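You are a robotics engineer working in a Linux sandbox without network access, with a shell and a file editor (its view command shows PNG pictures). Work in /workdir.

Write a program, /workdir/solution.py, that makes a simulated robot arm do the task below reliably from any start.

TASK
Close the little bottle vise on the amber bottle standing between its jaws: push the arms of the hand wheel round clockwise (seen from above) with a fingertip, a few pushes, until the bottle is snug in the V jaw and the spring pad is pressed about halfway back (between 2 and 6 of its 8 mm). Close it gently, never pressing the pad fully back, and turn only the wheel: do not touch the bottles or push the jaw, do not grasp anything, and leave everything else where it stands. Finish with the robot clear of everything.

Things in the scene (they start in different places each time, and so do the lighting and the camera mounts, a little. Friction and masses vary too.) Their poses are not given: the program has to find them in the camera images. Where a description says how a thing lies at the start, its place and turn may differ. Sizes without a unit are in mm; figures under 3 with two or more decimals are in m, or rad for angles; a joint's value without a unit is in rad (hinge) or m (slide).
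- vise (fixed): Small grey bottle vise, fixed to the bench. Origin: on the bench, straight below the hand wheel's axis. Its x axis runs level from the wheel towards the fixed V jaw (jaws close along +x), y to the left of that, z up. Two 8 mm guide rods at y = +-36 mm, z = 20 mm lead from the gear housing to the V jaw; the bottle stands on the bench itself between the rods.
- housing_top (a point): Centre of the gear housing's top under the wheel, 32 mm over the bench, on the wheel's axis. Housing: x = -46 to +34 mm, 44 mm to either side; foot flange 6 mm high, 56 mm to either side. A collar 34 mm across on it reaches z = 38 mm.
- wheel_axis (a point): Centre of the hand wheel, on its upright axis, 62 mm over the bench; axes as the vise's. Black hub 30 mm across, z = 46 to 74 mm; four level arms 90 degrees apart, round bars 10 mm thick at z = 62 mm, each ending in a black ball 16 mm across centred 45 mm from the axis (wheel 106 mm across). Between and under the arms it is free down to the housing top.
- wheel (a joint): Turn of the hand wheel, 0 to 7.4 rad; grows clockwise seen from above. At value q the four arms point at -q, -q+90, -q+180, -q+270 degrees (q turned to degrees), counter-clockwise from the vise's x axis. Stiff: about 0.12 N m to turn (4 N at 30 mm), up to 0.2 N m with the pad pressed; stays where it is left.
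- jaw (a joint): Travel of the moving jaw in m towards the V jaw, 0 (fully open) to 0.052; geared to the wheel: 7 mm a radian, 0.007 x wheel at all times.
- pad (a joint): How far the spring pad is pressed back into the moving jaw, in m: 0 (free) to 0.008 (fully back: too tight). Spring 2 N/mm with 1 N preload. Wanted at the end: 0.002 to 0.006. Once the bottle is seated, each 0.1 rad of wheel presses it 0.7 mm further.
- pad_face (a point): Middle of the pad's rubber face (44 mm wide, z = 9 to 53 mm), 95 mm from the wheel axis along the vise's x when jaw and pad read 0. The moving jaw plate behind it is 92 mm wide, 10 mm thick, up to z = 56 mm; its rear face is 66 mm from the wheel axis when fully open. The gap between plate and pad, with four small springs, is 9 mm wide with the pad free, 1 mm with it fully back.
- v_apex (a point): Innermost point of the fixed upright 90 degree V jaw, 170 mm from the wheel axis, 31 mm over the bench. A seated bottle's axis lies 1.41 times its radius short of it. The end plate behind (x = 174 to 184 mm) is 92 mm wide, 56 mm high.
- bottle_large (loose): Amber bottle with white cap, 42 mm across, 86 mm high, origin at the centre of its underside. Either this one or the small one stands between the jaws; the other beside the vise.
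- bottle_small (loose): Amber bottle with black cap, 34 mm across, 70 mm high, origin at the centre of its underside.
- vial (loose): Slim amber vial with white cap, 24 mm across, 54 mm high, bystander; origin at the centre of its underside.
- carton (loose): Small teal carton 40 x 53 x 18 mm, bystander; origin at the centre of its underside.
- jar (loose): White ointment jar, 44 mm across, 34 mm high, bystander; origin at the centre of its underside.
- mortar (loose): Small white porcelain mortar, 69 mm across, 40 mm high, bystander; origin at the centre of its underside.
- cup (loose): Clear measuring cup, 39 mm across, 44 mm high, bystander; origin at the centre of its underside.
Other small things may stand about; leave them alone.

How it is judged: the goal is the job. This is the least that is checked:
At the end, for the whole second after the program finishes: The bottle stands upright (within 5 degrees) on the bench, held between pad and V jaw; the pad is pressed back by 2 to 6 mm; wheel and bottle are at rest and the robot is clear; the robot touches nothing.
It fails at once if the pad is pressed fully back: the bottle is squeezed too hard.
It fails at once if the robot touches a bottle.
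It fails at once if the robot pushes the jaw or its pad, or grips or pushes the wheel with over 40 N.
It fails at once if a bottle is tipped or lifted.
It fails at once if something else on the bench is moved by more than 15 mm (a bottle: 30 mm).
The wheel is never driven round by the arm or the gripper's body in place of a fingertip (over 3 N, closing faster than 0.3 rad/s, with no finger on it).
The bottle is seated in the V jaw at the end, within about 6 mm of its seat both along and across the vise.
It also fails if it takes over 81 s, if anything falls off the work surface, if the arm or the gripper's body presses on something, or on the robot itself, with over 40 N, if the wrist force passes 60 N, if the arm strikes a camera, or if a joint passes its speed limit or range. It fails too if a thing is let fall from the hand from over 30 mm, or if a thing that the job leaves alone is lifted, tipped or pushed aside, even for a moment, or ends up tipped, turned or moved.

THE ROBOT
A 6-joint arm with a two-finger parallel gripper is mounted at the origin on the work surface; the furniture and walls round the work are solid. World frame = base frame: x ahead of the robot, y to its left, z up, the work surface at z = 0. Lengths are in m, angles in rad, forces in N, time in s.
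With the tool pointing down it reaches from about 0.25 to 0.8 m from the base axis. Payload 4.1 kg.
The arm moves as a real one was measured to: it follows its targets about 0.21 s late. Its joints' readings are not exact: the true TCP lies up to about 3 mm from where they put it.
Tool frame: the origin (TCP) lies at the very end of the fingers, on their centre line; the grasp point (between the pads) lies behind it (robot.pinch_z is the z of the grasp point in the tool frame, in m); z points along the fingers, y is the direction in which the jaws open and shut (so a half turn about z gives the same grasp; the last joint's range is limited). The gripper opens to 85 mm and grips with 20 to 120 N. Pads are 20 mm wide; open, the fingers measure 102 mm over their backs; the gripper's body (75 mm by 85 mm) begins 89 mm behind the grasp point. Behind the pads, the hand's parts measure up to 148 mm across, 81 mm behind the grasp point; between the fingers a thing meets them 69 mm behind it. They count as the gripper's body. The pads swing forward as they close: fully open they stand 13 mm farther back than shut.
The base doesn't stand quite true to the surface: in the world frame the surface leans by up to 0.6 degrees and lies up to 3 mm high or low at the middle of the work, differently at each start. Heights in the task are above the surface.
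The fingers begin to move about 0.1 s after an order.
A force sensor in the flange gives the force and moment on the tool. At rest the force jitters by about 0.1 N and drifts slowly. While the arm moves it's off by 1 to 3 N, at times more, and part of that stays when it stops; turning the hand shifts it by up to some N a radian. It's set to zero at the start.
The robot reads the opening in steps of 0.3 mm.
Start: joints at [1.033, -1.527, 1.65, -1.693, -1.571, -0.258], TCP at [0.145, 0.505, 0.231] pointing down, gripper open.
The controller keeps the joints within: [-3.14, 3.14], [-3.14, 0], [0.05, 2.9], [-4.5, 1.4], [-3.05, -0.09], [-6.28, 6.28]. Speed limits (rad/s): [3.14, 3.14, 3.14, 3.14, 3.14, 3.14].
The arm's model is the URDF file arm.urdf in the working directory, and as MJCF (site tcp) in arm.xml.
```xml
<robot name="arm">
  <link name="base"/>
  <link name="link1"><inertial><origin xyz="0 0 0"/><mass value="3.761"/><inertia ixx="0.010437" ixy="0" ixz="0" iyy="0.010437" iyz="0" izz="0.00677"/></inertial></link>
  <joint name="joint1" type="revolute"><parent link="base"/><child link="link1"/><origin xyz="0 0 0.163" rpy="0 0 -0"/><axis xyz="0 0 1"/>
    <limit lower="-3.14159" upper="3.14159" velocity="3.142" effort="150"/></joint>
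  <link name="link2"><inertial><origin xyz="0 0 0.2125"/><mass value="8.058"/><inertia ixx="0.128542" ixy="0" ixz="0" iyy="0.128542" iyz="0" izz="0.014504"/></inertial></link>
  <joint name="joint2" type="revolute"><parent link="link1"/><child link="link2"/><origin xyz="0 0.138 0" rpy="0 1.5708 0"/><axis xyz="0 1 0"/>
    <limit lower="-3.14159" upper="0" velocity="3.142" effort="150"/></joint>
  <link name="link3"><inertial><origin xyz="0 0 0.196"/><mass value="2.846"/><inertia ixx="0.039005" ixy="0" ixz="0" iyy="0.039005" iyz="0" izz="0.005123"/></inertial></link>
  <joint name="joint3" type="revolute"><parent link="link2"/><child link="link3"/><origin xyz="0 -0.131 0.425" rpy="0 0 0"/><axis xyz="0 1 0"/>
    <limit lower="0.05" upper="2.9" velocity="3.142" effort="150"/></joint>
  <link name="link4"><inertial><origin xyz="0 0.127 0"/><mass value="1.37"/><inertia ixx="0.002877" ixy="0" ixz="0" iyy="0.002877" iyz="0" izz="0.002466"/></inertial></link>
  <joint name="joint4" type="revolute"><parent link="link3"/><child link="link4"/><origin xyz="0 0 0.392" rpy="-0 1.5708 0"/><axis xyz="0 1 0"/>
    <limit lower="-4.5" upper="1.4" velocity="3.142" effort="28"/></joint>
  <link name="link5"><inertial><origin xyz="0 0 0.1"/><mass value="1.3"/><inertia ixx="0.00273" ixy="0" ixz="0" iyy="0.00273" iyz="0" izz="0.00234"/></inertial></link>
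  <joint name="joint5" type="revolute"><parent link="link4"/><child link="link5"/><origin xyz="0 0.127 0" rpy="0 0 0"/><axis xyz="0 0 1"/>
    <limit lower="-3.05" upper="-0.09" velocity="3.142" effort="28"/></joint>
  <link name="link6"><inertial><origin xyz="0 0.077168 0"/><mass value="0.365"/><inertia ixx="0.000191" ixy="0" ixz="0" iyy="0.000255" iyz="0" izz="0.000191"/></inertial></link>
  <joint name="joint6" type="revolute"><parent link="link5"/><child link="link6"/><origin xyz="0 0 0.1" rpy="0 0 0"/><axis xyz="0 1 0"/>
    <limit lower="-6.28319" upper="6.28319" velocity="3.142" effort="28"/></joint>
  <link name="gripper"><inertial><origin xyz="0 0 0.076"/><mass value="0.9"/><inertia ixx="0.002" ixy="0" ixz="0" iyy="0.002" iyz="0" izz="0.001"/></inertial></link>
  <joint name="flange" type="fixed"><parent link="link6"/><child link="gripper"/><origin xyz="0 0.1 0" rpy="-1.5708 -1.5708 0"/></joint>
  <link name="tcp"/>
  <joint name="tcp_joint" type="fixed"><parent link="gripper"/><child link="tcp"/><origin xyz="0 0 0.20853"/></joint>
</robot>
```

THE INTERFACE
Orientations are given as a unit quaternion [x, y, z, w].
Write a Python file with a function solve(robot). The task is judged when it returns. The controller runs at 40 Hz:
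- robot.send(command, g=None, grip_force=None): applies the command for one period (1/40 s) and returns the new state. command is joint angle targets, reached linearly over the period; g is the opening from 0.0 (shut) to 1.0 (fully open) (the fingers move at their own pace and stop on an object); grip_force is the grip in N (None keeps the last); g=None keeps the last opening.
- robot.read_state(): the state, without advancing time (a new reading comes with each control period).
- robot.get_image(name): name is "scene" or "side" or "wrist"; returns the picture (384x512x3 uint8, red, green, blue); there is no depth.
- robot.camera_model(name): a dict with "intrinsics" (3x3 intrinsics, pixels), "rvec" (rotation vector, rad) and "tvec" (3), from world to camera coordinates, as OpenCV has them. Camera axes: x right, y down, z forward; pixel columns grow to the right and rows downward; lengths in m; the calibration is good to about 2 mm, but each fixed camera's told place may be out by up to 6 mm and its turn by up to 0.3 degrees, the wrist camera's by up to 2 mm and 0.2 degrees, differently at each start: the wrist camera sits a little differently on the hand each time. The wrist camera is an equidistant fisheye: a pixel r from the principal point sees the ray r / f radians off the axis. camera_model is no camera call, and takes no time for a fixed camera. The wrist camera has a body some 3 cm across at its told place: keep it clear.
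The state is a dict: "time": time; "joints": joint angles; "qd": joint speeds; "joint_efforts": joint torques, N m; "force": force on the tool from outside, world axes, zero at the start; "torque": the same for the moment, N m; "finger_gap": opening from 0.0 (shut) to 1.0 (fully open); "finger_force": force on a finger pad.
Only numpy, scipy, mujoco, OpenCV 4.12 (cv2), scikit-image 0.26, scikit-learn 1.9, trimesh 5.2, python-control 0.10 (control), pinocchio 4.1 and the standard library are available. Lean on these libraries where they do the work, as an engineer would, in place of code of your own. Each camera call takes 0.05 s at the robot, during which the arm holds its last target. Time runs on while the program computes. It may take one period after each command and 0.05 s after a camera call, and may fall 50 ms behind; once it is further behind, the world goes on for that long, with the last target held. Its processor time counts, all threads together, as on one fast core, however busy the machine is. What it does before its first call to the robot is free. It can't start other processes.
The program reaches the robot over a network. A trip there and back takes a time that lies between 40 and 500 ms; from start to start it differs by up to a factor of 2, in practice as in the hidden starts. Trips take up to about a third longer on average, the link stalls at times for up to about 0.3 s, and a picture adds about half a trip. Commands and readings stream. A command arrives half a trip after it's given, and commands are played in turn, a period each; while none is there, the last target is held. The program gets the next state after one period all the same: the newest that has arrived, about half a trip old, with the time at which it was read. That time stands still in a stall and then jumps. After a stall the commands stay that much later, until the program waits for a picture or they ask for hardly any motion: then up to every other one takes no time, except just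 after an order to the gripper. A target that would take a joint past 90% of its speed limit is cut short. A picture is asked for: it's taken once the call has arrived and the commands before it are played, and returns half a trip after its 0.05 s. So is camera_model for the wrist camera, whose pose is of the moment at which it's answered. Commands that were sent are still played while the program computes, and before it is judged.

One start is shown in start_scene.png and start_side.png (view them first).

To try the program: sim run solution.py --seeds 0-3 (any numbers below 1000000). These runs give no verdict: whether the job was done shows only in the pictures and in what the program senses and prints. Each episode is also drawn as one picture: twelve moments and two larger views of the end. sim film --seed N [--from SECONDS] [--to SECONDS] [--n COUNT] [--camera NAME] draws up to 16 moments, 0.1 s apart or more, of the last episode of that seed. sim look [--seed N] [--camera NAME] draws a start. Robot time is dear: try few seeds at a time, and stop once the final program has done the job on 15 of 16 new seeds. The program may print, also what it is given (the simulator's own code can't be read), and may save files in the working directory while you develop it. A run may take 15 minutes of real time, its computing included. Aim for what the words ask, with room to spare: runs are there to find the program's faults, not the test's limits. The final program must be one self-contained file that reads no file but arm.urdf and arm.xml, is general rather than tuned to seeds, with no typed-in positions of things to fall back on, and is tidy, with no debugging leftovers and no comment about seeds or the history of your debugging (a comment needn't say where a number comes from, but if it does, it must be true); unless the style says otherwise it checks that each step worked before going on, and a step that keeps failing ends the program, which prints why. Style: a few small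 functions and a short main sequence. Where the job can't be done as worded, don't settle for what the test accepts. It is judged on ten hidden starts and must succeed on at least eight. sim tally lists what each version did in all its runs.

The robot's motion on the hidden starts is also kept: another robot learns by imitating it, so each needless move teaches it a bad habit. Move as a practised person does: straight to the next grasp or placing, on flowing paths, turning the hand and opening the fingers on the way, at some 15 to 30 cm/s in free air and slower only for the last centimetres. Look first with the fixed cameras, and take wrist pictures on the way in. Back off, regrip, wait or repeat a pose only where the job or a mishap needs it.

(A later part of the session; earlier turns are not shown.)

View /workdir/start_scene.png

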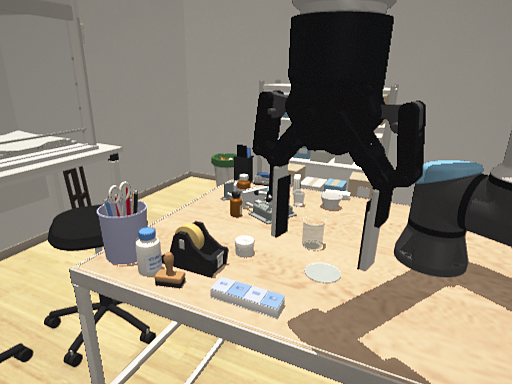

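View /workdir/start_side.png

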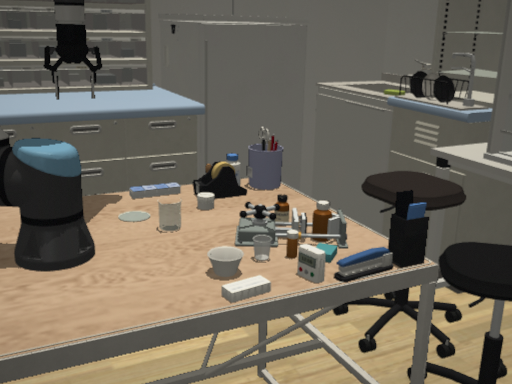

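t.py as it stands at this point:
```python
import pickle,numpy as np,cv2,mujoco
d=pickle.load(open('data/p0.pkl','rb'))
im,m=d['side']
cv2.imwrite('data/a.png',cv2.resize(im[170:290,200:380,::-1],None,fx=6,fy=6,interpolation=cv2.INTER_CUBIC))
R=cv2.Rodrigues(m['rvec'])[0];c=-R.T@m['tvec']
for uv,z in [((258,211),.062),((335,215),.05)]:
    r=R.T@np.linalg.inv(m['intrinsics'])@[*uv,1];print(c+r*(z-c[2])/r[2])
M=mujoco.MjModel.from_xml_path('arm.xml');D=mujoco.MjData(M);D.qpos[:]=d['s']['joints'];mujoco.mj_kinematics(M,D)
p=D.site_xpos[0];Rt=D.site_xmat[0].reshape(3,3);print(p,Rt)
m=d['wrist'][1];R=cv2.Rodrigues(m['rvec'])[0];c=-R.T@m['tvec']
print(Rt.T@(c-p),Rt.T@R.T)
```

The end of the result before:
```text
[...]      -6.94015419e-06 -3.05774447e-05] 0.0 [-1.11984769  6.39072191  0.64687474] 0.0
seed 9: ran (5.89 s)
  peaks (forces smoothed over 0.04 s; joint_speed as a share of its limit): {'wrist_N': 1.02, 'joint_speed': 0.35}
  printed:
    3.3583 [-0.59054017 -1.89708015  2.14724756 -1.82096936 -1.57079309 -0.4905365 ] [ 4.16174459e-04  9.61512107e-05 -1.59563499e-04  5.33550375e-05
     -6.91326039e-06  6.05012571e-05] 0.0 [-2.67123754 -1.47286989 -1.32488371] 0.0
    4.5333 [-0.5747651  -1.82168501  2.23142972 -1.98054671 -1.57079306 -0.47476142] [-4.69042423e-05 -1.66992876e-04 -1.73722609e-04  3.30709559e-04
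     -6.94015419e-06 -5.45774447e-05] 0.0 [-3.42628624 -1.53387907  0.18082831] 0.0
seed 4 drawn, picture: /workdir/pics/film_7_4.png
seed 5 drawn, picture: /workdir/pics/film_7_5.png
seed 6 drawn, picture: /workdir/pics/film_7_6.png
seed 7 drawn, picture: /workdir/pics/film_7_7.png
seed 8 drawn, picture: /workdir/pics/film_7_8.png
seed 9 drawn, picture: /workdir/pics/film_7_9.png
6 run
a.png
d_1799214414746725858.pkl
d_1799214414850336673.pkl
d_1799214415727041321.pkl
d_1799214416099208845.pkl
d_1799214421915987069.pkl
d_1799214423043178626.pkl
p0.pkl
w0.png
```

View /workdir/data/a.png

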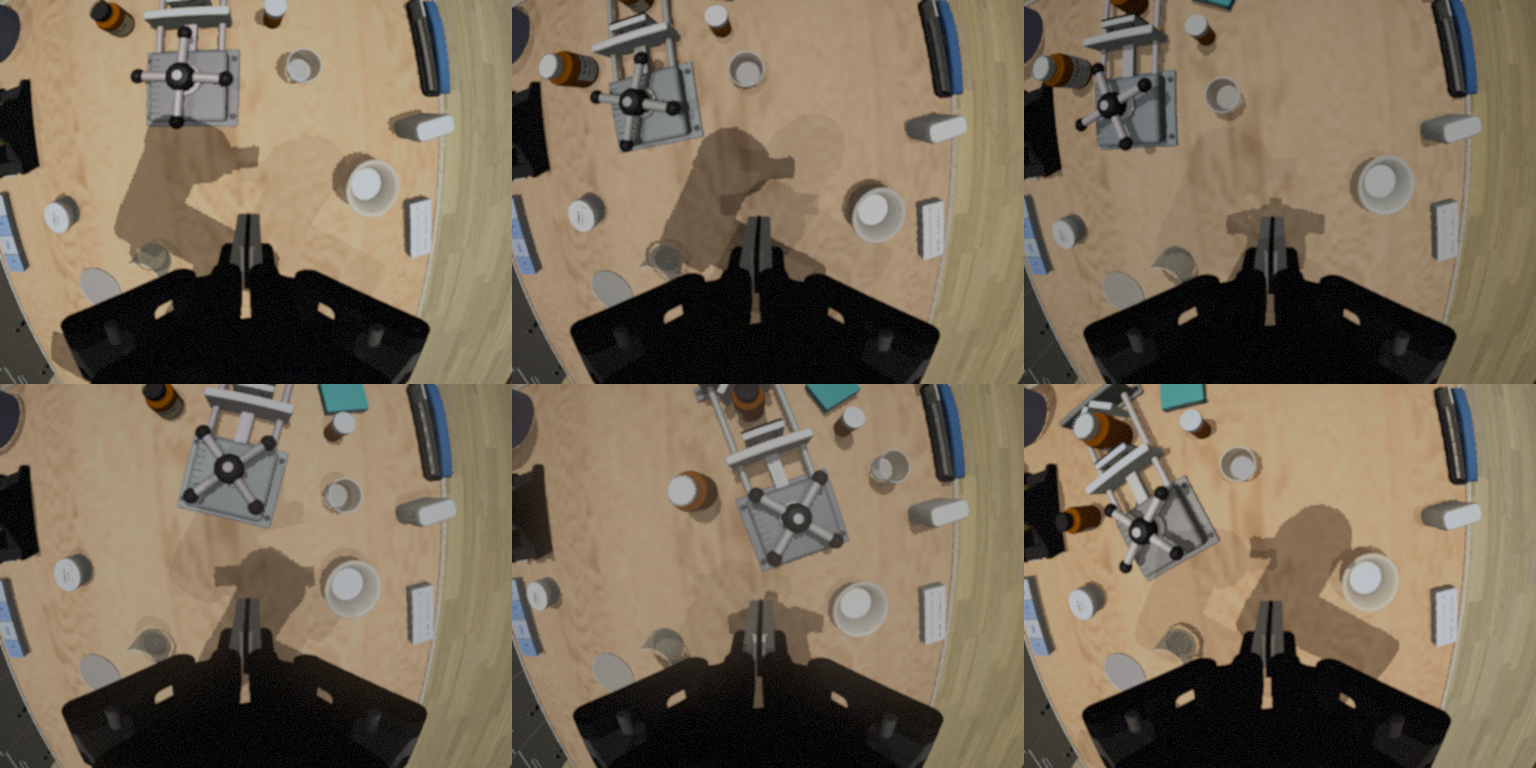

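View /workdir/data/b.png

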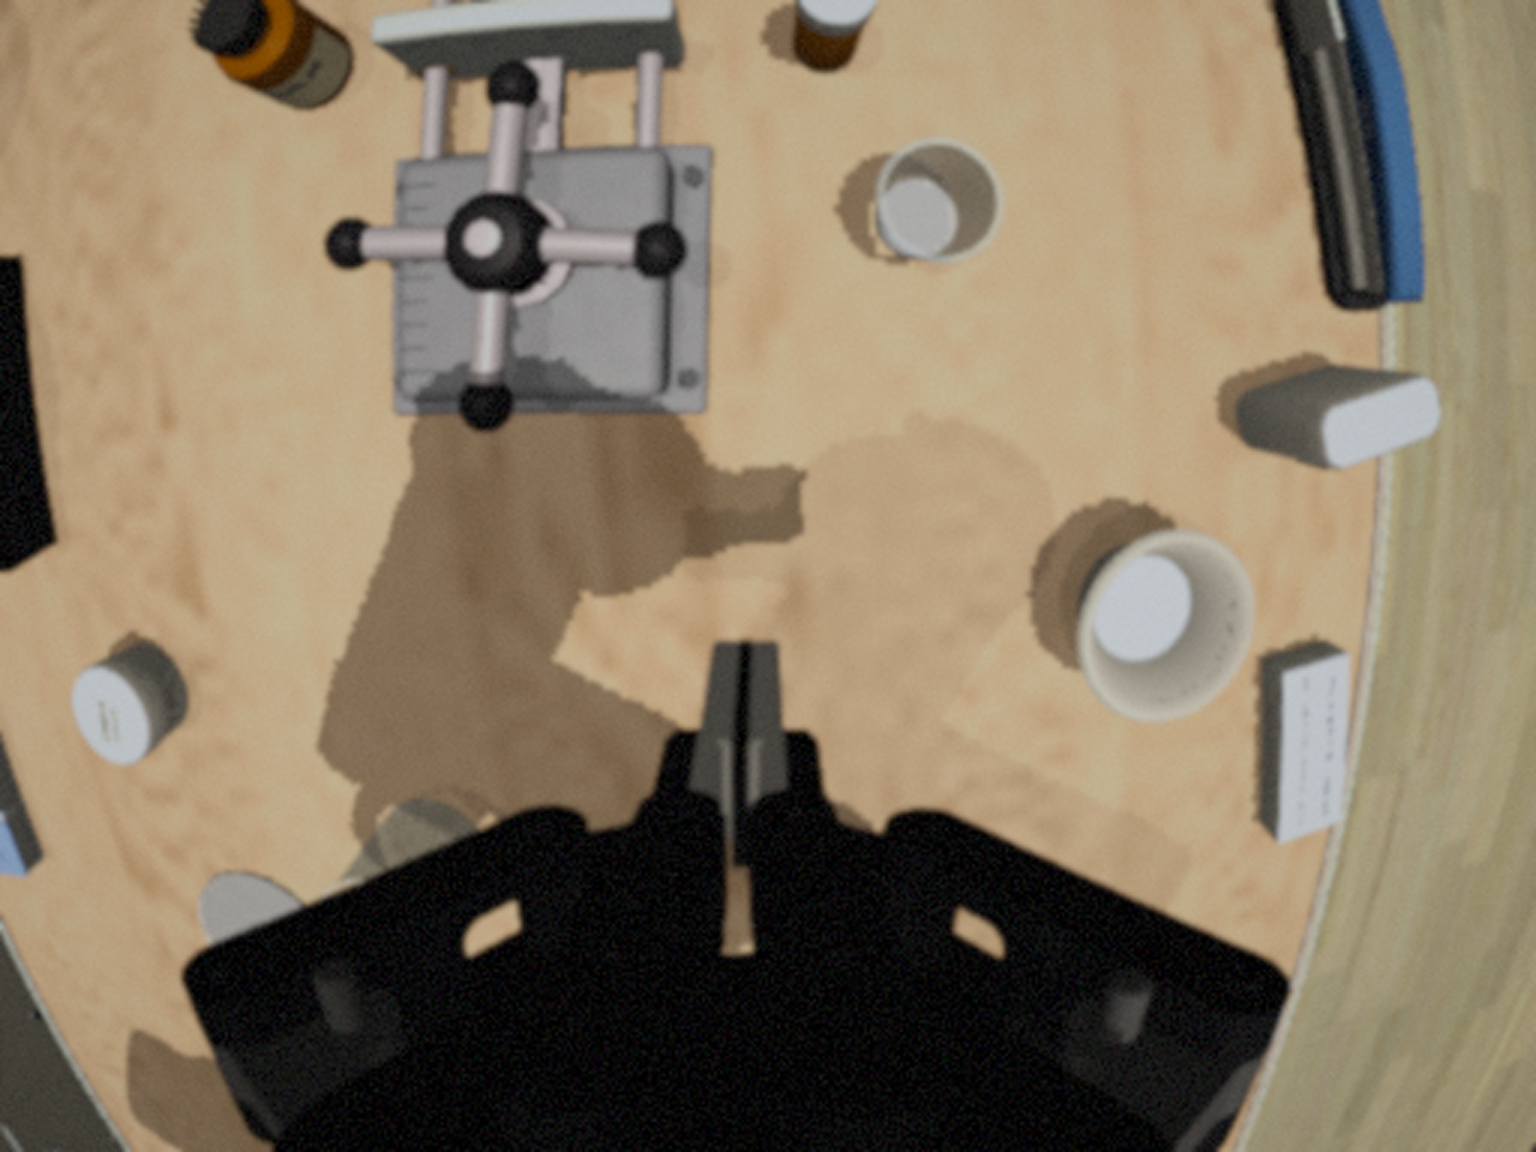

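```bash
cd /workdir; cat > t.py <<'E'
import pickle,numpy as np,cv2,glob,mujoco
M=mujoco.MjModel.from_xml_path('arm.xml');D=mujoco.MjData(M)
rows=[]
def he(q,m):
    D.qpos[:]=q;mujoco.mj_kinematics(M,D)
    p=D.site_xpos[0];Rt=D.site_xmat[0].reshape(3,3);R=cv2.Rodrigues(m['rvec'])[0];c=-R.T@m['tvec']
    return np.r_[Rt.T@(c-p)*1000,cv2.Rodrigues(Rt.T@R.T)[0].ravel()*57.3].round(2)
for f in sorted(glob.glob('data/d_*')):
    d=pickle.load(open(f,'rb'));im,m=d['side']
    print(he(d['s']['joints'],d['wm0']),*[he(w[2]['joints'],w[1]) for w in d['w']],sep='\n');print(d['w'][0][1]['intrinsics'].ravel()[[0,2,5]])
    f=im[130:270,190:400].astype(np.float32)
    c=np.log((f[...,0]+8)/(f[...,2]+8));L=f.mean(2)
    print(np.median(c),np.median(L),np.percentile(L,[1,5]))
    a=np.hstack([f[...,::-1],cv2.applyColorMap(np.clip((c+.3)*160,0,255).astype(np.uint8),cv2.COLORMAP_TURBO),cv2.applyColorMap(np.clip(L/np.median(L)*160,0,255).astype(np.uint8),cv2.COLORMAP_TURBO)])
    rows.append(a)
cv2.imwrite('data/a.png',cv2.resize(np.vstack(rows),None,fx=2,fy=2))
E
python t.py
```

View /workdir/data/a.png

```text
[  75.08    4.56 -188.    -11.63  -11.59   89.5 ]
[  75.07    4.54 -188.    -11.63  -11.59   89.5 ]
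[  75.07    4.54 -188.01  -11.63  -11.59   89.5 ]
[297.31863964 253.75849441 190.78812724]
0.13473254 109.666664 [16.66666603 33.        ]
[  75.08    4.54 -188.    -11.63  -11.59   89.5 ]
[  75.08    4.53 -188.    -11.63  -11.59   89.49]
[  75.08    4.54 -188.01  -11.63  -11.58   89.5 ]
[297.31863964 253.75849441 190.78812724]
0.061693627 115.0 [26.33333397 48.66666794]
[  75.08    4.53 -188.    -11.63  -11.59   89.49]
[  75.08    4.54 -188.01  -11.63  -11.58   89.5 ]
[  75.08    4.55 -188.01  -11.63  -11.59   89.5 ]
[297.31863964 253.75849441 190.78812724]
0.030213745 115.666664 [16.66666603 29.        ]
[  75.08    4.54 -188.01  -11.63  -11.58   89.5 ]
[  75.08    4.54 -188.01  -11.63  -11.58   89.5 ]
[  75.08    4.54 -188.    -11.63  -11.59   89.49]
[297.31863964 253.75849441 190.78812724]
0.08929811 98.0 [25.66666603 35.33333206]
[  75.09    4.56 -188.02  -11.62  -11.58   89.5 ]
[  75.07    4.54 -187.99  -11.63  -11.59   89.5 ]
[  75.08    4.54 -187.99  -11.63  -11.59   89.5 ]
[297.31863964 253.75849441 190.78812724]
0.07663319 112.666664 [33.33333206 43.66666794]
[  75.08    4.54 -188.    -11.63  -11.59   89.5 ]
[  75.08    4.54 -187.98  -11.63  -11.59   89.49]
[  75.08    4.55 -188.01  -11.63  -11.59   89.5 ]
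[297.31863964 253.75849441 190.78812724]
0.1858994 123.333336 [35.66333458 45.33333206]
[ WARN:0@0.142] global loadsave.cpp:1063 imwrite_ Unsupported depth image for selected encoder is fallbacked to CV_8U.
```

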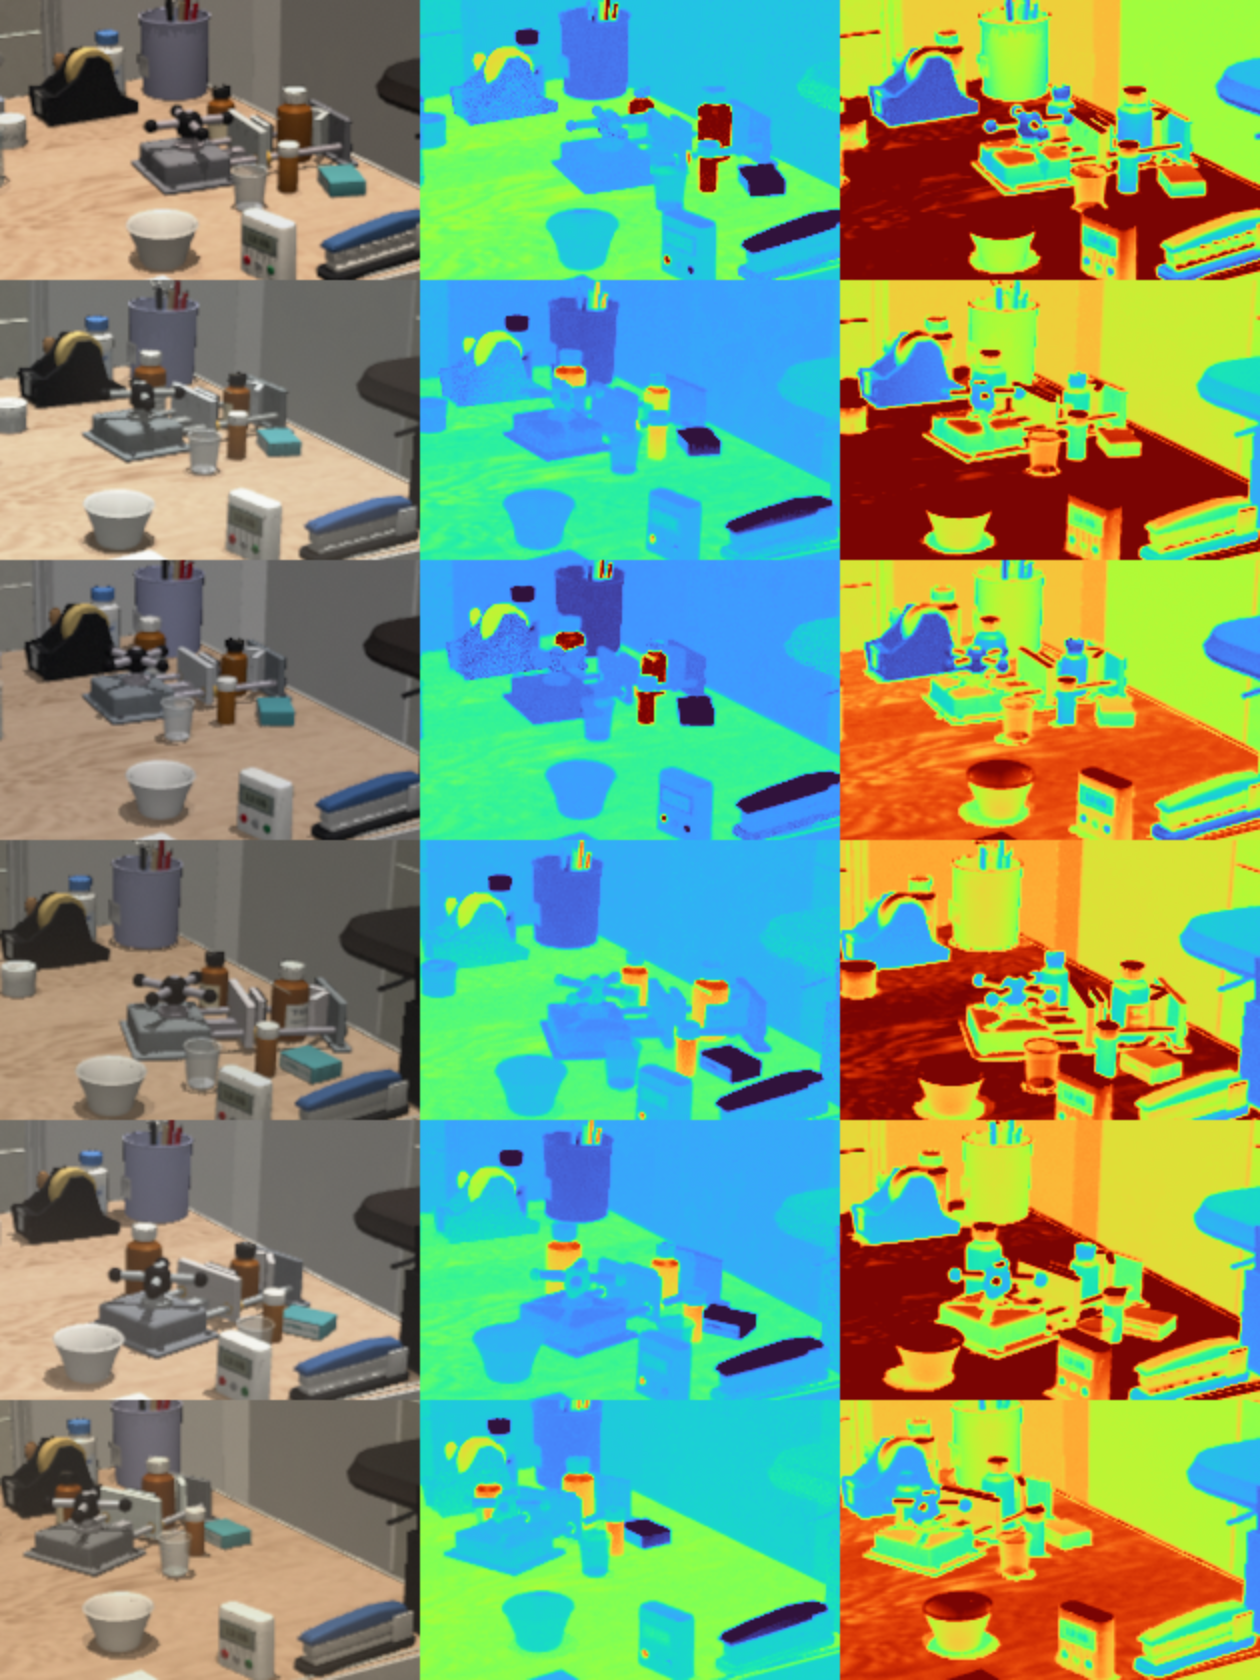

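```bash
cd /workdir; cat > vis.py <<'E'
import cv2
import numpy as np
from scipy.ndimage import map_coordinates
MM = 1e-3
QUARTER = np.pi / 2
WHEEL_Z = 62 * MM

def ring(radius, z, count):
    a = np.linspace(0, 2 * np.pi, count, endpoint=False)
    return np.c_[radius * np.cos(a), radius * np.sin(a), np.full(count, z)] * MM

def grid(xs, ys, zs):
    return np.stack(np.meshgrid(xs, ys, zs, indexing="ij"), -1).reshape(-1, 3) * MM

def placed(points, origin, yaw):
    c, s = np.cos(yaw)[..., None], np.sin(yaw)[..., None]
    x, y, z = points.T
    turned = np.stack(np.broadcast_arrays(c * x - s * y, s * x + c * y, z), -1)
    return turned + np.asarray(origin)[..., None, :]

class View:
    def __init__(self, image, model, fisheye):
        self.image = image.astype(np.float32)
        self.K = np.asarray(model["intrinsics"])
        self.R = cv2.Rodrigues(np.asarray(model["rvec"], float))[0]
        self.eye = -self.R.T @ np.asarray(model["tvec"])
        self.fisheye = fisheye
    def project(self, points):
        p = (points - self.eye) @ self.R.T
        r = np.hypot(p[..., 0], p[..., 1]) + 1e-12
        scale = np.arctan2(r, p[..., 2]) / r if self.fisheye else 1 / p[..., 2]
        return p[..., :2] * scale[..., None] * np.diag(self.K)[:2] + self.K[:2, 2]
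    def sample(self, layer, points):
        uv = self.project(points)
        return map_coordinates(layer, [uv[..., 1], uv[..., 0]], order=1)

def ramp(x, zero, one):
    return np.clip((x - zero) / (one - zero), 0, 1)

def locate_vise(view):
    rgb = view.image
    warmth = np.log((rgb[..., 0] + 8) / (rgb[..., 2] + 8))
    warmth -= np.median(warmth[::4, ::4])
    level = rgb.mean(2)
    black, middle = np.percentile(level[::4, ::4], [1, 50])
    lit = ramp((level - black) / (middle - black), 0.25, 0.5)
    amber = ramp(warmth, 0.45, 0.65)
    neutral = ramp(warmth, 0.25, 0.12)
    grey, dark, wood = neutral * lit, neutral * (1 - lit), (1 - neutral) * (1 - amber) * lit
    def share(layer, points, origins, yaws=0.0):
        return view.sample(layer, placed(points, origins, np.asarray(yaws))).mean(-1)
    spots = grid(np.arange(-800, 801, 8), np.arange(-800, 801, 8), [0])
    reach = np.hypot(spots[:, 0], spots[:, 1])
    spots = spots[(reach > 0.25) & (reach < 0.8)]
    spots = spots[share(dark, grid([0], [0], [52, 62, 70]), spots) > 0.3]
    score = (share(dark, np.r_[ring(11, 54, 6), ring(11, 68, 6)], spots)
             * share(grey, np.r_[ring(34, 4, 10), ring(34, 26, 10)], spots) ** 2
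             * share(wood, ring(85, 0, 16), spots))
    best = np.argsort(-score)[:60]
    spots, score = spots[best, None], score[best, None]
    yaws = np.radians(np.arange(-180, 180, 5))[None]
    score = (score * share(amber, grid([125, 135, 145], [0], [48, 54]), spots, yaws)
             * share(grey, grid([78], [-40, -20, 0, 20, 40], [35, 50]), spots, yaws)
             * share(grey, grid([-44, 32], [-52, -26, 26, 52], [4]), spots, yaws) ** 2)
    i, j = np.unravel_index(score.argmax(), score.shape)
    far=np.linalg.norm(spots[:,0]-spots[i,0],axis=1)>.05
    return spots[i, 0], yaws[0, j], score[i, j], score[far].max(initial=0)

def find_wheel(view, near):
    half = 130
    span = np.arange(-half, half + 1)
    plane = grid(span, span, [62]).reshape(len(span), len(span), 3) + near
    level = view.sample(view.image.max(2), plane)
    black, middle = np.percentile(level[level > 0], [1, 70])
    dark = (ramp((level - black) / (middle - black), 0.35, 0.15)).astype(np.float32)
    best = (-1,)
    for angle in np.radians(np.arange(0, 90, 4)):
        shape = np.zeros((121, 121), np.float32)
        cv2.circle(shape, (60, 60), 11, 1, 7)
        for x, y, _ in placed(ring(45, 0, 4), np.zeros(3), angle) / MM:
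            cv2.circle(shape, (round(60 + y), round(60 + x)), 8, 1, -1)
        _, score, _, (j, i) = cv2.minMaxLoc(cv2.matchTemplate(dark, shape, cv2.TM_CCOEFF_NORMED))
        best = max(best, (score, angle, i + 60, j + 60))
    score, angle, i, j = best
    return plane[i, j] - [0, 0, WHEEL_Z], angle, score
E
cat > t.py <<'E'
import pickle,glob,time
from vis import *
ims=[]
for f in sorted(glob.glob('data/d_*')):
    d=pickle.load(open(f,'rb'));t=time.process_time()
    o,y,s,s2=locate_vise(View(*d['side'],False));t1=time.process_time()
    v=View(*d['w'][0][:2],True);w=find_wheel(v,o)
    print(o,np.degrees(y).round(),round(s,3),round(s2,3),round(t1-t,2),'|',w,round(time.process_time()-t1,2))
    P=placed(grid(np.arange(200,-70,-.5),np.arange(110,-110,-.5),[56]),w[0],y).reshape(540,440,3)
    ims.append(np.stack([v.sample(v.image[...,k],P) for k in (2,1,0)],-1))
cv2.imwrite('data/a.png',np.vstack([np.hstack(ims[i:i+3]) for i in range(0,6,3)]).astype(np.uint8))
E
python t.py
```

View /workdir/data/a.png

```text
[ 0.48  -0.008  0.   ] -5.0 0.319 0.028 0.08 | (array([ 0.48 , -0.024,  0.   ]), np.float64(1.3962634015954636), 0.6731295585632324) 0.1
[0.464 0.056 0.   ] 0.0 0.24 0.029 0.07 | (array([0.466, 0.04 , 0.   ]), np.float64(1.2566370614359172), 0.7098428010940552) 0.09
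[0.472 0.096 0.   ] -10.0 0.357 0.048 0.06 | (array([0.471, 0.083, 0.   ]), np.float64(0.2792526803190927), 0.6466007232666016) 0.08
[ 0.464 -0.072  0.   ] -20.0 0.305 0.06 0.06 | (array([ 0.465, -0.071,  0.   ]), np.float64(0.4886921905584123), 0.8211564421653748) 0.06
[ 0.4  -0.12  0.  ] 15.0 0.146 0.024 0.04 | (array([ 0.412, -0.12 ,  0.   ]), np.float64(0.9773843811168246), 0.8638328909873962) 0.05
[0.416 0.04  0.   ] 25.0 0.399 0.072 0.04 | (array([0.42 , 0.051, 0.   ]), np.float64(0.9075712110370514), 0.6655313372612) 0.05
```

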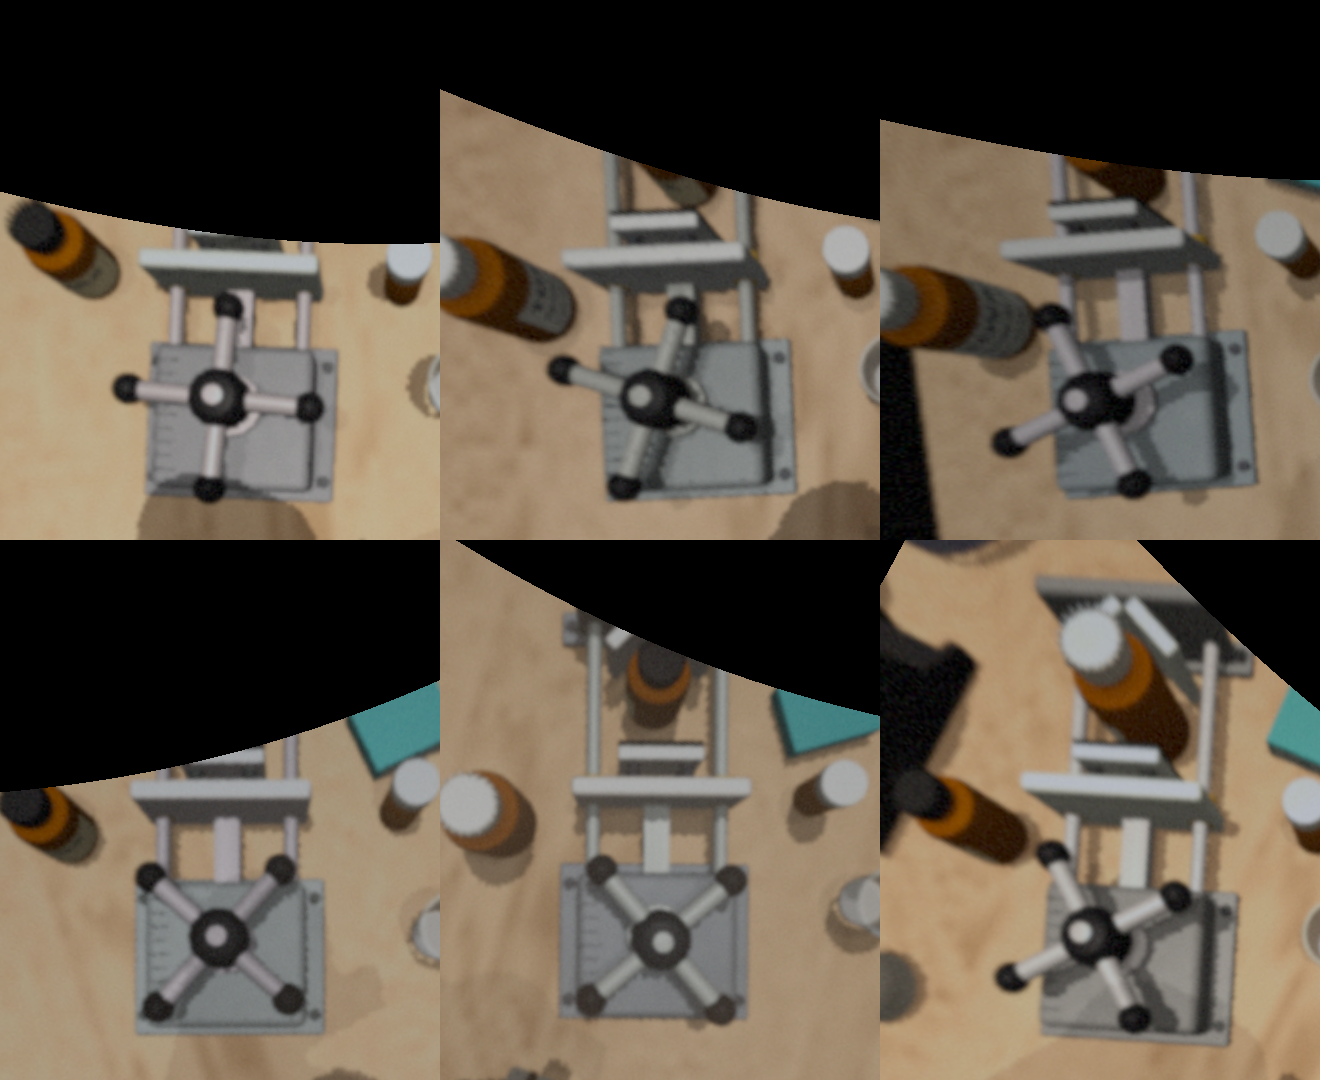

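```bash
cd /workdir; cat > solution.py <<'E'
"""Close the bottle vise by pushing its hand wheel round with the shut fingertips.

The side camera finds the vise. A wrist picture on the way in measures the wheel, the jaw and
the bottle. One long push brings the pad up to the seated bottle; short, slow pushes then press
it halfway back, each checked by reading the gap behind the pad in a wrist picture.

Lengths are in m, except that the arguments of ring() and grid() are in mm.
"""
from collections import namedtuple

import cv2
import mujoco
import numpy as np
from scipy.interpolate import BPoly
from scipy.ndimage import gaussian_filter1d, map_coordinates
from scipy.optimize import brentq, least_squares
from scipy.spatial.transform import Rotation

MM = 1e-3
PERIOD = 1 / 40
QUARTER = np.pi / 2
UP = np.array([0.0, 0.0, 1.0])

# The vise, in its own frame, with the jaw open and the pad free.
WHEEL_Z, ARM_LENGTH, BAR_RADIUS, BALL_RADIUS = 62 * MM, 45 * MM, 5 * MM, 8 * MM
JAW_PER_RAD, JAW_TRAVEL = 7 * MM, 52 * MM
PAD_FACE, V_APEX = 95 * MM, 170 * MM
PLATE_TOP = (66, 76, 56)    # mm: rear edge, front edge and height of the white top face
PAD_TOP = (85, 92, 53)      # mm: the same for the pad's backing, without its dark rubber

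Bottle = namedtuple("Bottle", "name radius height white_cap")
BOTTLES = (Bottle("large", 21 * MM, 86 * MM, True), Bottle("small", 17 * MM, 70 * MM, False))
Vise = namedtuple("Vise", "origin yaw")

# The job.
PAD_TOUCH, PAD_GOAL, PAD_SLACK, PAD_MOST = 0.7 * MM, 4 * MM, 1 * MM, 6 * MM
SEAT_SLACK = 4 * MM
TIP_HALF_SIZE = (10 * MM, 7 * MM)       # shut fingertips, along the tool's x and y
TIP_Z, PUSH_RADIUS, ENTRY_RADIUS = 50 * MM, 34 * MM, 38 * MM
CLEAR_Z = 130 * MM
FREE_SPEED, ENTRY_SPEED, PUSH_SPEED, SNUG_SPEED = 0.28, 0.15, 0.065, 0.025
FORCE_LIMIT = 22.0
TRIES = 4


class StepFailed(Exception):
    """A step did not work; the message says why."""


def require(condition, why):
    if not condition:
        raise StepFailed(why)


# ---------------------------------------------------------------- geometry

def wrap(angle, period=2 * np.pi):
    return (angle + period / 2) % period - period / 2


def ramp(x, zero, one):
    return np.clip((x - zero) / (one - zero), 0, 1)


def polar(radius, angle, z):
    return np.stack(np.broadcast_arrays(radius * np.cos(angle), radius * np.sin(angle), z), -1)


def ring(radius, z, count):
    return polar(radius, np.linspace(0, 2 * np.pi, count, endpoint=False), z) * MM


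def grid(xs, ys, zs):
    return np.stack(np.meshgrid(xs, ys, zs, indexing="ij"), -1).reshape(-1, 3) * MM


def placed(points, origin, yaw):
    """World positions of points given in an upright frame; origin and yaw may be batches."""
    c, s = np.cos(yaw)[..., None], np.sin(yaw)[..., None]
    x, y, z = points.T
    turned = np.stack(np.broadcast_arrays(c * x - s * y, s * x + c * y, z), -1)
    return turned + origin[..., None, :]


def seated_jaw(bottle):
    """Jaw travel at which the free pad just touches the seated bottle."""
    return V_APEX - (1 + np.sqrt(2)) * bottle.radius - PAD_FACE


# ---------------------------------------------------------------- seeing

def camera_pose(model):
    """Camera-to-world rotation and camera position."""
    axes = Rotation.from_rotvec(model["rvec"]).as_matrix().T
    return axes, -axes @ model["tvec"]


class View:
    """A picture that can be sampled at world points."""

    def __init__(self, image, intrinsics, axes, eye, fisheye):
        self.intrinsics, self.axes, self.eye, self.fisheye = intrinsics, axes, eye, fisheye
        rgb = image.astype(np.float32)
        self.level, self.blue = rgb.mean(2), rgb[..., 2]
        self.warmth = np.log((rgb[..., 0] + 8) / (self.blue + 8))

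    def sample(self, layer, points):
        p = (points - self.eye) @ self.axes
        off_axis = np.hypot(p[..., 0], p[..., 1]) + 1e-12
        scale = np.arctan2(off_axis, p[..., 2]) / off_axis if self.fisheye else 1 / p[..., 2]
        uv = p[..., :2] * scale[..., None] * np.diag(self.intrinsics)[:2] + self.intrinsics[:2, 2]
        return map_coordinates(layer, [uv[..., 1], uv[..., 0]], order=1)

    def mean(self, layer, points, origin, yaw=0.0):
        return self.sample(layer, placed(points, origin, yaw)).mean(-1)

    def brightness(self):
        """Grey level scaled to 0 at the picture's black and 1 at its median."""
        black, middle = np.percentile(self.level[::4, ::4], [1, 50])
        return (self.level - black) / (middle - black)


def locate_vise(view):
    """Rough pose from a fixed camera: a black hub on a grey housing, facing an amber bottle."""
    warmth = view.warmth - np.median(view.warmth[::4, ::4])
    lit = ramp(view.brightness(), 0.25, 0.5)
    amber, neutral = ramp(warmth, 0.45, 0.65), ramp(warmth, 0.25, 0.12)
    grey, black, wood = neutral * lit, neutral * (1 - lit), (1 - neutral) * (1 - amber) * lit

    spots = grid(np.arange(-800, 801, 8), np.arange(-800, 801, 8), [0])
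    reach = np.linalg.norm(spots, axis=1)
    spots = spots[(reach > 0.25) & (reach < 0.8)]
    spots = spots[view.mean(black, grid([0], [0], [52, 62, 70]), spots) > 0.2]
    score = (view.mean(black, np.r_[ring(11, 54, 6), ring(11, 68, 6)], spots)
             * view.mean(grey, np.r_[ring(34, 4, 10), ring(34, 26, 10)], spots) ** 2
             * view.mean(wood, ring(85, 0, 16), spots))
    best = np.argsort(-score)[:60]
    spots, yaws = spots[best, None], np.radians(np.arange(-180, 180, 5))[None]
    score = (score[best, None]
             * view.mean(amber, grid([125, 135, 145], [0], [48, 54]), spots, yaws)
             * view.mean(grey, grid([78], [-40, -20, 0, 20, 40], [35, 50]), spots, yaws)
             * view.mean(grey, grid([-44, 32], [-52, -26, 26, 52], [4]), spots, yaws) ** 2)
    require(score.max(initial=0) > 0.01, "the side camera does not show the vise")
    i, j = np.unravel_index(score.argmax(), score.shape)
    return Vise(spots[i, 0], yaws[0, j])


def match_wheel(view, near):
    """Vise origin and heading of one arm, by matching hub and balls in a top-down map."""
    span = np.arange(-120, 121)
    bench = (grid(span, span, [0]) + near).reshape(len(span), len(span), 3)
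    black = ramp(view.sample(view.brightness(), bench + WHEEL_Z * UP), 0.4, 0.2)
    matches = []
    for heading in np.radians(np.arange(0, 90, 4)):
        shape = np.zeros((121, 121), np.float32)
        cv2.circle(shape, (60, 60), 11, 1, 7)
        for x, y, _ in polar(ARM_LENGTH / MM, heading + QUARTER * np.arange(4), 0):
            cv2.circle(shape, (round(60 + y), round(60 + x)), round(BALL_RADIUS / MM), 1, -1)
        scores = cv2.matchTemplate(black.astype(np.float32), shape, cv2.TM_CCOEFF_NORMED)
        _, score, _, (j, i) = cv2.minMaxLoc(scores)
        matches.append((score, heading, i + 60, j + 60))
    score, heading, i, j = max(matches)
    require(score > 0.45, "the wrist camera does not show the wheel")
    return bench[i, j], heading


def fit_wheel(view, origin, heading):
    """Refine the origin, height included, and the heading on the outlines of the four balls."""
    def rays(points):
        return (points - view.eye) / np.linalg.norm(points - view.eye, axis=-1, keepdims=True)

    def balls(pose):
        return pose[:3] + polar(ARM_LENGTH, pose[3] + QUARTER * np.arange(4), WHEEL_Z)[:, None]

    def misses(pose, outline):
        distance = np.linalg.norm(np.cross(balls(pose) - view.eye, outline), axis=-1)
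        return (distance - BALL_RADIUS).ravel() / MM

    pose = np.r_[origin, heading]
    for search in (3.5 * MM, 2 * MM):
        centres = balls(pose)
        around = pose[3] + QUARTER * np.arange(4)[:, None] + np.linspace(-2.0, 2.0, 17)
        outward = np.cross(rays(centres), np.cross(polar(1, around, 0), rays(centres)))
        radii = BALL_RADIUS + np.linspace(-search, search, 41)
        probes = centres[:, :, None] + outward[:, :, None] * radii[:, None]
        rise = gaussian_filter1d(view.sample(view.level, probes), 3, order=1, mode="nearest")
        outline = rays(centres + outward * radii[rise.argmax(-1), None])
        fit = least_squares(misses, pose, args=(outline,), loss="cauchy", f_scale=0.4)
        pose = fit.x
    require(np.mean(abs(fit.fun) < 0.8) > 0.6 and abs(pose[2]) < 12 * MM,
            "the wheel's balls do not fit the picture")
    return pose[:3], pose[3]


def strip_contrast(view, vise, strip, ys, shifts):
    """How clearly both edges of a white strip across the vise show, for each shift (mm) along it."""
    rear, front, z = strip
    step = shifts[1] - shifts[0]
    xs = np.arange(rear + shifts[0] - 3, front + shifts[-1] + 3, step)
    points = placed(grid(xs, ys, [z]), vise.origin, vise.yaw)
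    profile = view.sample(view.blue, points).reshape(len(xs), len(ys)).mean(1)
    slope = gaussian_filter1d(profile, 0.5 / step, order=1) / step
    rise, fall = np.interp(rear + shifts, xs, slope), -np.interp(front + shifts, xs, slope)
    return np.sqrt(rise.clip(0) * fall.clip(0))


def find_plate(view, vise):
    """Contrast of the moving jaw's plate, and the jaw's travel."""
    shifts = np.arange(-4, JAW_TRAVEL / MM, 0.2)
    beside_pad = np.r_[-43:-24:3, 25:44:3]
    contrast = strip_contrast(view, vise, PLATE_TOP, beside_pad, shifts)
    return contrast.max(), shifts[contrast.argmax()] * MM


def read_jaw(view, vise):
    """The jaw's travel, and how far the pad is pressed back."""
    plate_contrast, jaw = find_plate(view, vise)
    shifts = jaw / MM + np.arange(-8, 2, 0.1)
    contrast = strip_contrast(view, vise, PAD_TOP, np.arange(-16, 17, 2), shifts)
    require(min(plate_contrast, contrast.max()) > 3, "the jaw and its pad do not show clearly")
    return jaw, jaw - shifts[contrast.argmax()] * MM


def identify_bottle(view, vise):
    """Which bottle stands between the jaws: a white or a black cap over an amber shoulder."""
    bright = view.brightness()
    warmth = view.warmth - np.median(view.sample(view.warmth, placed(ring(30, 32, 24), *vise)))
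    amber, neutral = ramp(warmth, 0.5, 0.7), ramp(warmth, 0.35, 0.2)
    spots = placed(grid(np.arange(110, 152, 2), np.arange(-16, 17, 2), [0]), *vise)
    scores = []
    for bottle in BOTTLES:
        radius, height = bottle.radius / MM, bottle.height / MM
        shade = ramp(bright, 0.5, 0.75) if bottle.white_cap else ramp(bright, 0.5, 0.35)
        cap = np.r_[ring(0.5 * radius, height, 12), ring(0.25 * radius, height, 6)]
        shoulder = ring(0.85 * radius, 0.75 * height, 24)
        scores.append(np.max(view.mean(neutral * shade, cap, spots) ** 3
                             * view.mean(amber, shoulder, spots)))
    print("DBG bottle", np.round(scores, 3))
    require(max(scores) > max(0.15, 2 * min(scores)), "cannot tell which bottle is in the vise")
    return BOTTLES[np.argmax(scores)]


def measure_vise(view, origin, heading, rough_yaw):
    """The vise's pose and the wheel's turn: the jaw gives the quarter, the arms the rest."""
    yaws = rough_yaw + np.radians(np.arange(-20, 21))
    vise = Vise(origin, max(yaws, key=lambda yaw: find_plate(view, Vise(origin, yaw))[0]))
    jaw, pad = read_jaw(view, vise)
    mismatch = wrap(vise.yaw - heading - jaw / JAW_PER_RAD, QUARTER)
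    print("DBG vise", origin.round(4), np.degrees([vise.yaw, vise.yaw - rough_yaw]).round(), np.round([jaw / MM, pad / MM, mismatch * 7], 2))
    require(abs(mismatch) * JAW_PER_RAD < 2.5 * MM, "the jaw's travel and the wheel's turn disagree")
    return vise, jaw / JAW_PER_RAD + mismatch


# ---------------------------------------------------------------- moving

class Arm:
    """Moves the downward-pointing tool along paths, and takes wrist pictures."""

    def __init__(self, robot):
        self.model = mujoco.MjModel.from_xml_path("arm.xml")
        self.data = mujoco.MjData(self.model)
        self.robot = robot
        self.joints = np.array(robot.read_state()["joints"])
        axes, self.tip = self.tool_pose(self.joints)
        self.yaw = np.arctan2(axes[1, 0], axes[0, 0])
        camera = robot.camera_model("wrist")
        camera_axes, eye = camera_pose(camera)
        self.intrinsics = camera["intrinsics"]
        self.mount = axes.T @ camera_axes, axes.T @ (eye - self.tip)

    def tool_pose(self, joints):
        self.data.qpos[:] = joints
        mujoco.mj_kinematics(self.model, self.data)
        site = self.data.site("tcp")
        return site.xmat.reshape(3, 3).copy(), site.xpos.copy()

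    def joints_for(self, tip, yaw):
        c, s = np.cos(yaw), np.sin(yaw)
        wanted = np.array([[c, s, 0], [s, -c, 0], [0, 0, -1]])
        joints, jacobian = self.joints.copy(), np.zeros((6, 6))
        for _ in range(10):
            axes, at = self.tool_pose(joints)
            error = np.r_[tip - at, Rotation.from_matrix(wanted @ axes.T).as_rotvec()]
            if abs(error).max() < 1e-6:
                return joints
            mujoco.mj_comPos(self.model, self.data)
            mujoco.mj_jacSite(self.model, self.data, jacobian[:3], jacobian[3:], 0)
            joints += np.linalg.solve(jacobian, error)
        raise StepFailed(f"the arm cannot reach {tip.round(3)}")

    def follow(self, path, speed, yaw=None, guarded=True):
        """Run along a dense path at the given speed (one, or one per point), easing in and out."""
        steps = np.linalg.norm(np.diff(path, axis=0), axis=1)
        along = np.r_[0, np.cumsum(steps)]
        clock = np.r_[0, np.cumsum(steps / np.broadcast_to(speed, len(path))[1:])]
        ticks = np.linspace(0, clock[-1], int(clock[-1] / PERIOD) + 2)
        ease = np.hanning(18)
        travel = np.cumsum(np.convolve(np.diff(np.interp(ticks, clock, along)), ease / ease.sum()))
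        first_yaw, turn = self.yaw, 0.0 if yaw is None else wrap(yaw - self.yaw)
        resting_force = self.robot.read_state()["force"]
        for distance in travel[1:-1]:
            self.tip = np.array([np.interp(distance, along, column) for column in path.T])
            self.yaw = first_yaw + turn * distance / along[-1]
            self.joints = self.joints_for(self.tip, self.yaw)
            state = self.robot.send(self.joints, g=0.0, grip_force=20)
            force = np.linalg.norm(state["force"] - resting_force)
            require(force < FORCE_LIMIT or not guarded, f"the fingers met {force:.0f} N")

    def curve(self, *control_points):
        """Bezier path from the present tool position."""
        return BPoly(np.array([self.tip, *control_points])[:, None], [0, 1])(np.linspace(0, 1, 60))

    def settle(self):
        for _ in range(10):
            self.robot.send(self.joints)

    def look(self):
        self.settle()
        image = self.robot.get_image("wrist")
        axes, tip = self.tool_pose(self.robot.read_state()["joints"])
        return View(image, self.intrinsics, axes @ self.mount[0], tip + axes @ self.mount[1], True)


def pushed_heading(bearing, hand_yaw):
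    """Heading of the wheel arm that the fingertips, at this bearing from the axis, push clockwise."""
    across = np.linspace(-1, 1, 15)
    tip = grid(across * TIP_HALF_SIZE[0] / MM, across * TIP_HALF_SIZE[1] / MM, [0])
    x, y, _ = placed(tip, polar(PUSH_RADIUS, 0.0, 0.0), hand_yaw - bearing).T
    r = np.hypot(x, y)
    on_bar = np.arcsin(BAR_RADIUS / r)
    on_ball = np.arccos(np.minimum(1, (ARM_LENGTH**2 + r**2 - BALL_RADIUS**2) / (2 * ARM_LENGTH * r)))
    return bearing + np.min(np.arctan2(y, x) - np.maximum(on_bar, on_ball))


def bearing_for(heading, hand_yaw):
    """Where the fingertips must be to have pushed a wheel arm to this heading."""
    return brentq(lambda bearing: pushed_heading(bearing, hand_yaw) - heading, heading, heading + 1.2)


def arc(vise, start, end, start_radius=PUSH_RADIUS):
    """Fingertip path round the wheel's axis between two bearings."""
    bearings = np.linspace(start, end, 200)
    radii = np.interp(start - bearings, [0, 0.4], [start_radius, PUSH_RADIUS])
    return vise.origin + polar(radii, bearings, TIP_Z)


# ---------------------------------------------------------------- the steps

def retried(step):
    for tries_left in reversed(range(TRIES)):
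        try:
            return step()
        except StepFailed as why:
            if not tries_left:
                raise
            print(f"trying again: {why}")


def look_from_side(robot):
    camera = robot.camera_model("side")
    return View(robot.get_image("side"), camera["intrinsics"], *camera_pose(camera), False)


def approach(arm, rough):
    """Go over the wheel, turned so that the vise lies along the wrist picture, and measure it."""
    side = np.sign(wrap(arm.yaw - rough.yaw))
    viewpoints = iter([(40, -35), (20, -60), (60, -60), (40, -80)])

    def look_and_measure():
        x, y = next(viewpoints)
        above = placed(grid([x], [side * y], [CLEAR_Z / MM]), *rough)[0]
        bend = (arm.tip + above) / 2
        bend[2] = max(arm.tip[2], above[2])
        arm.follow(arm.curve(bend, above), FREE_SPEED, rough.yaw + side * QUARTER)
        view = arm.look()
        vise, turn = measure_vise(view, *fit_wheel(view, *match_wheel(view, rough.origin)), rough.yaw)
        return vise, turn, identify_bottle(view, vise)

    return retried(look_and_measure)


def run_jaw_up(arm, vise, turn, bottle):
    """Dip between two arms and push one round until the pad meets the seated bottle.

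    Returns that arm's heading. It is the arm that ends where the wrist camera best sees the pad.
    """
    sweep = (seated_jaw(bottle) + PAD_TOUCH) / JAW_PER_RAD - turn
    require(sweep > 0, "the vise is already closed")
    best_end = vise.yaw - wrap(arm.yaw - vise.yaw) / 2 - 0.3
    heading = best_end + wrap(vise.yaw - turn - sweep - best_end, QUARTER)
    entry = heading + sweep + QUARTER / 2
    push = arc(vise, entry, bearing_for(heading, arm.yaw), ENTRY_RADIUS)
    over_gap = push[0] + 25 * MM * UP
    level = np.r_[over_gap[:2], arm.tip[2]]
    descent = np.r_[arm.curve(level, level, over_gap), np.linspace(over_gap, push[0], 12)[1:-1]]
    speeds = np.interp(descent[:, 2], [over_gap[2], arm.tip[2] - 20 * MM], [PUSH_SPEED, ENTRY_SPEED])
    to_go = np.linspace(sweep, 0, len(push))
    speeds = np.r_[speeds, np.interp(to_go, [0.1, 0.6], [SNUG_SPEED, PUSH_SPEED])]
    arm.follow(np.r_[descent, push], speeds)
    return heading


def snug_up(arm, vise, bottle, heading):
    """Push on a little at a time until the pad reads about halfway back. Returns the last heading."""
    for pushes_left in reversed(range(TRIES)):
        jaw, pad = retried(lambda: read_jaw(arm.look(), vise))
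        unseated = seated_jaw(bottle) - (jaw - pad)
        print(f"jaw {jaw / MM:.1f} mm, pad {pad / MM:.1f} mm, {unseated / MM:.1f} mm from the seat")
        require(pad < PAD_MOST, "the pad is pressed too far back")
        if pad > PAD_GOAL - PAD_SLACK:
            require(abs(unseated) < SEAT_SLACK, "the bottle is held, but not in its seat")
            return heading
        require(pushes_left, "the pad does not go back")
        start = bearing_for(heading, arm.yaw)
        heading -= (PAD_GOAL - max(pad, 0)) / JAW_PER_RAD
        arm.follow(arc(vise, start, bearing_for(heading, arm.yaw)), SNUG_SPEED)


def withdraw(arm, vise, heading):
    """Ease off the arm towards the middle of the gap, and rise clear."""
    gap = vise.origin + polar(ENTRY_RADIUS, heading + QUARTER / 2, TIP_Z)
    arm.follow(arm.curve(gap, gap, gap, gap + (CLEAR_Z - TIP_Z) * UP), ENTRY_SPEED)


def solve(robot):
    arm = Arm(robot)
    try:
        rough = retried(lambda: locate_vise(look_from_side(robot)))
        vise, turn, bottle = approach(arm, rough)
        heading = run_jaw_up(arm, vise, turn, bottle)
        heading = snug_up(arm, vise, bottle, heading)
        withdraw(arm, vise, heading)
        print(f"the {bottle.name} bottle is snug in the vise")
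    except StepFailed as why:
        print(f"stopped: {why}")
        if arm.tip[2] < CLEAR_Z - 20 * MM:
            arm.follow(arm.curve(np.r_[arm.tip[:2], CLEAR_Z]), PUSH_SPEED, guarded=False)
    arm.settle()
E
cat > t.py <<'E'
import pickle,glob,time
from solution import *
for f in sorted(glob.glob('data/d_*')):
    d=pickle.load(open(f,'rb'));im,m=d['side']
    r=locate_vise(View(im,m['intrinsics'],*camera_pose(m),False))
    for w in d['w']:
        t=time.process_time();v=View(w[0],w[1]['intrinsics'],*camera_pose(w[1]),True)
        try:
            vs,turn=measure_vise(v,*fit_wheel(v,*match_wheel(v,r.origin)),r.yaw);print(turn,time.process_time()-t);print(identify_bottle(v,vs))
        except StepFailed as e:print(e)
    print()
print([round(pushed_heading(b,0)-b,2) for b in np.linspace(0,3.14,19)])
E
python t.py
```

```text
the jaw and its pad do not show clearly
the jaw and its pad do not show clearly

DBG vise [ 0.4664  0.0429 -0.0048] [2. 2.] [ 3.4  -0.6  -0.94]
0.35162946279011087 0.16490334000000018
DBG bottle [0. 0.]
cannot tell which bottle is in the vise
DBG vise [ 0.4667  0.0439 -0.0045] [3. 3.] [ 3.   -0.8  -0.46]
0.36336592350242064 0.15767724100000002
DBG bottle [0. 0.]
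cannot tell which bottle is in the vise

DBG vise [ 0.4707  0.085  -0.0037] [-6.  4.] [ 9.4  -0.2  -1.17]
1.17607557238077 0.15452745499999976
DBG bottle [0.002 0.   ]
cannot tell which bottle is in the vise
DBG vise [ 0.4709  0.0859 -0.0036] [-6.  4.] [ 9.4  -0.2  -1.17]
1.1761661199170377 0.1519507179999997
DBG bottle [0. 0.]
cannot tell which bottle is in the vise

DBG vise [ 0.4657 -0.0712 -0.0036] [-20.   0.] [5.   0.2  0.07]
0.7238626178326446 0.15170641399999996
DBG bottle [0. 0.]
cannot tell which bottle is in the vise
the jaw and its pad do not show clearly

the wrist camera does not show the wheel
DBG vise [ 0.413  -0.1187 -0.0041] [15.  0.] [ 6.2  -0.4  -0.14]
0.8653517188255525 0.13686307200000014
DBG bottle [0.002 0.024]
cannot tell which bottle is in the vise

DBG vise [ 0.4201  0.0552 -0.0081] [22. -3.] [ 8.   -0.7  -0.61]
1.0563589039660621 0.10272966299999986
DBG bottle [0.708 0.   ]
Bottle(name='large', radius=0.021, height=0.08600000000000001, white_cap=True)
DBG vise [ 0.4205  0.0591 -0.0071] [22. -3.] [ 8.   -0.6  -0.67]
1.0468065961701052 0.10420359400000034
DBG bottle [0.701 0.001]
Bottle(name='large', radius=0.021, height=0.08600000000000001, white_cap=True)

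[np.float64(-0.49), np.float64(-0.44), np.float64(-0.41), np.float64(-0.43), np.float64(-0.44), np.float64(-0.47), np.float64(-0.5), np.float64(-0.52), np.float64(-0.53), np.float64(-0.53), np.float64(-0.52), np.float64(-0.49), np.float64(-0.47), np.float64(-0.5), np.float64(-0.52), np.float64(-0.53), np.float64(-0.53), np.float64(-0.52), np.float64(-0.49)]
```

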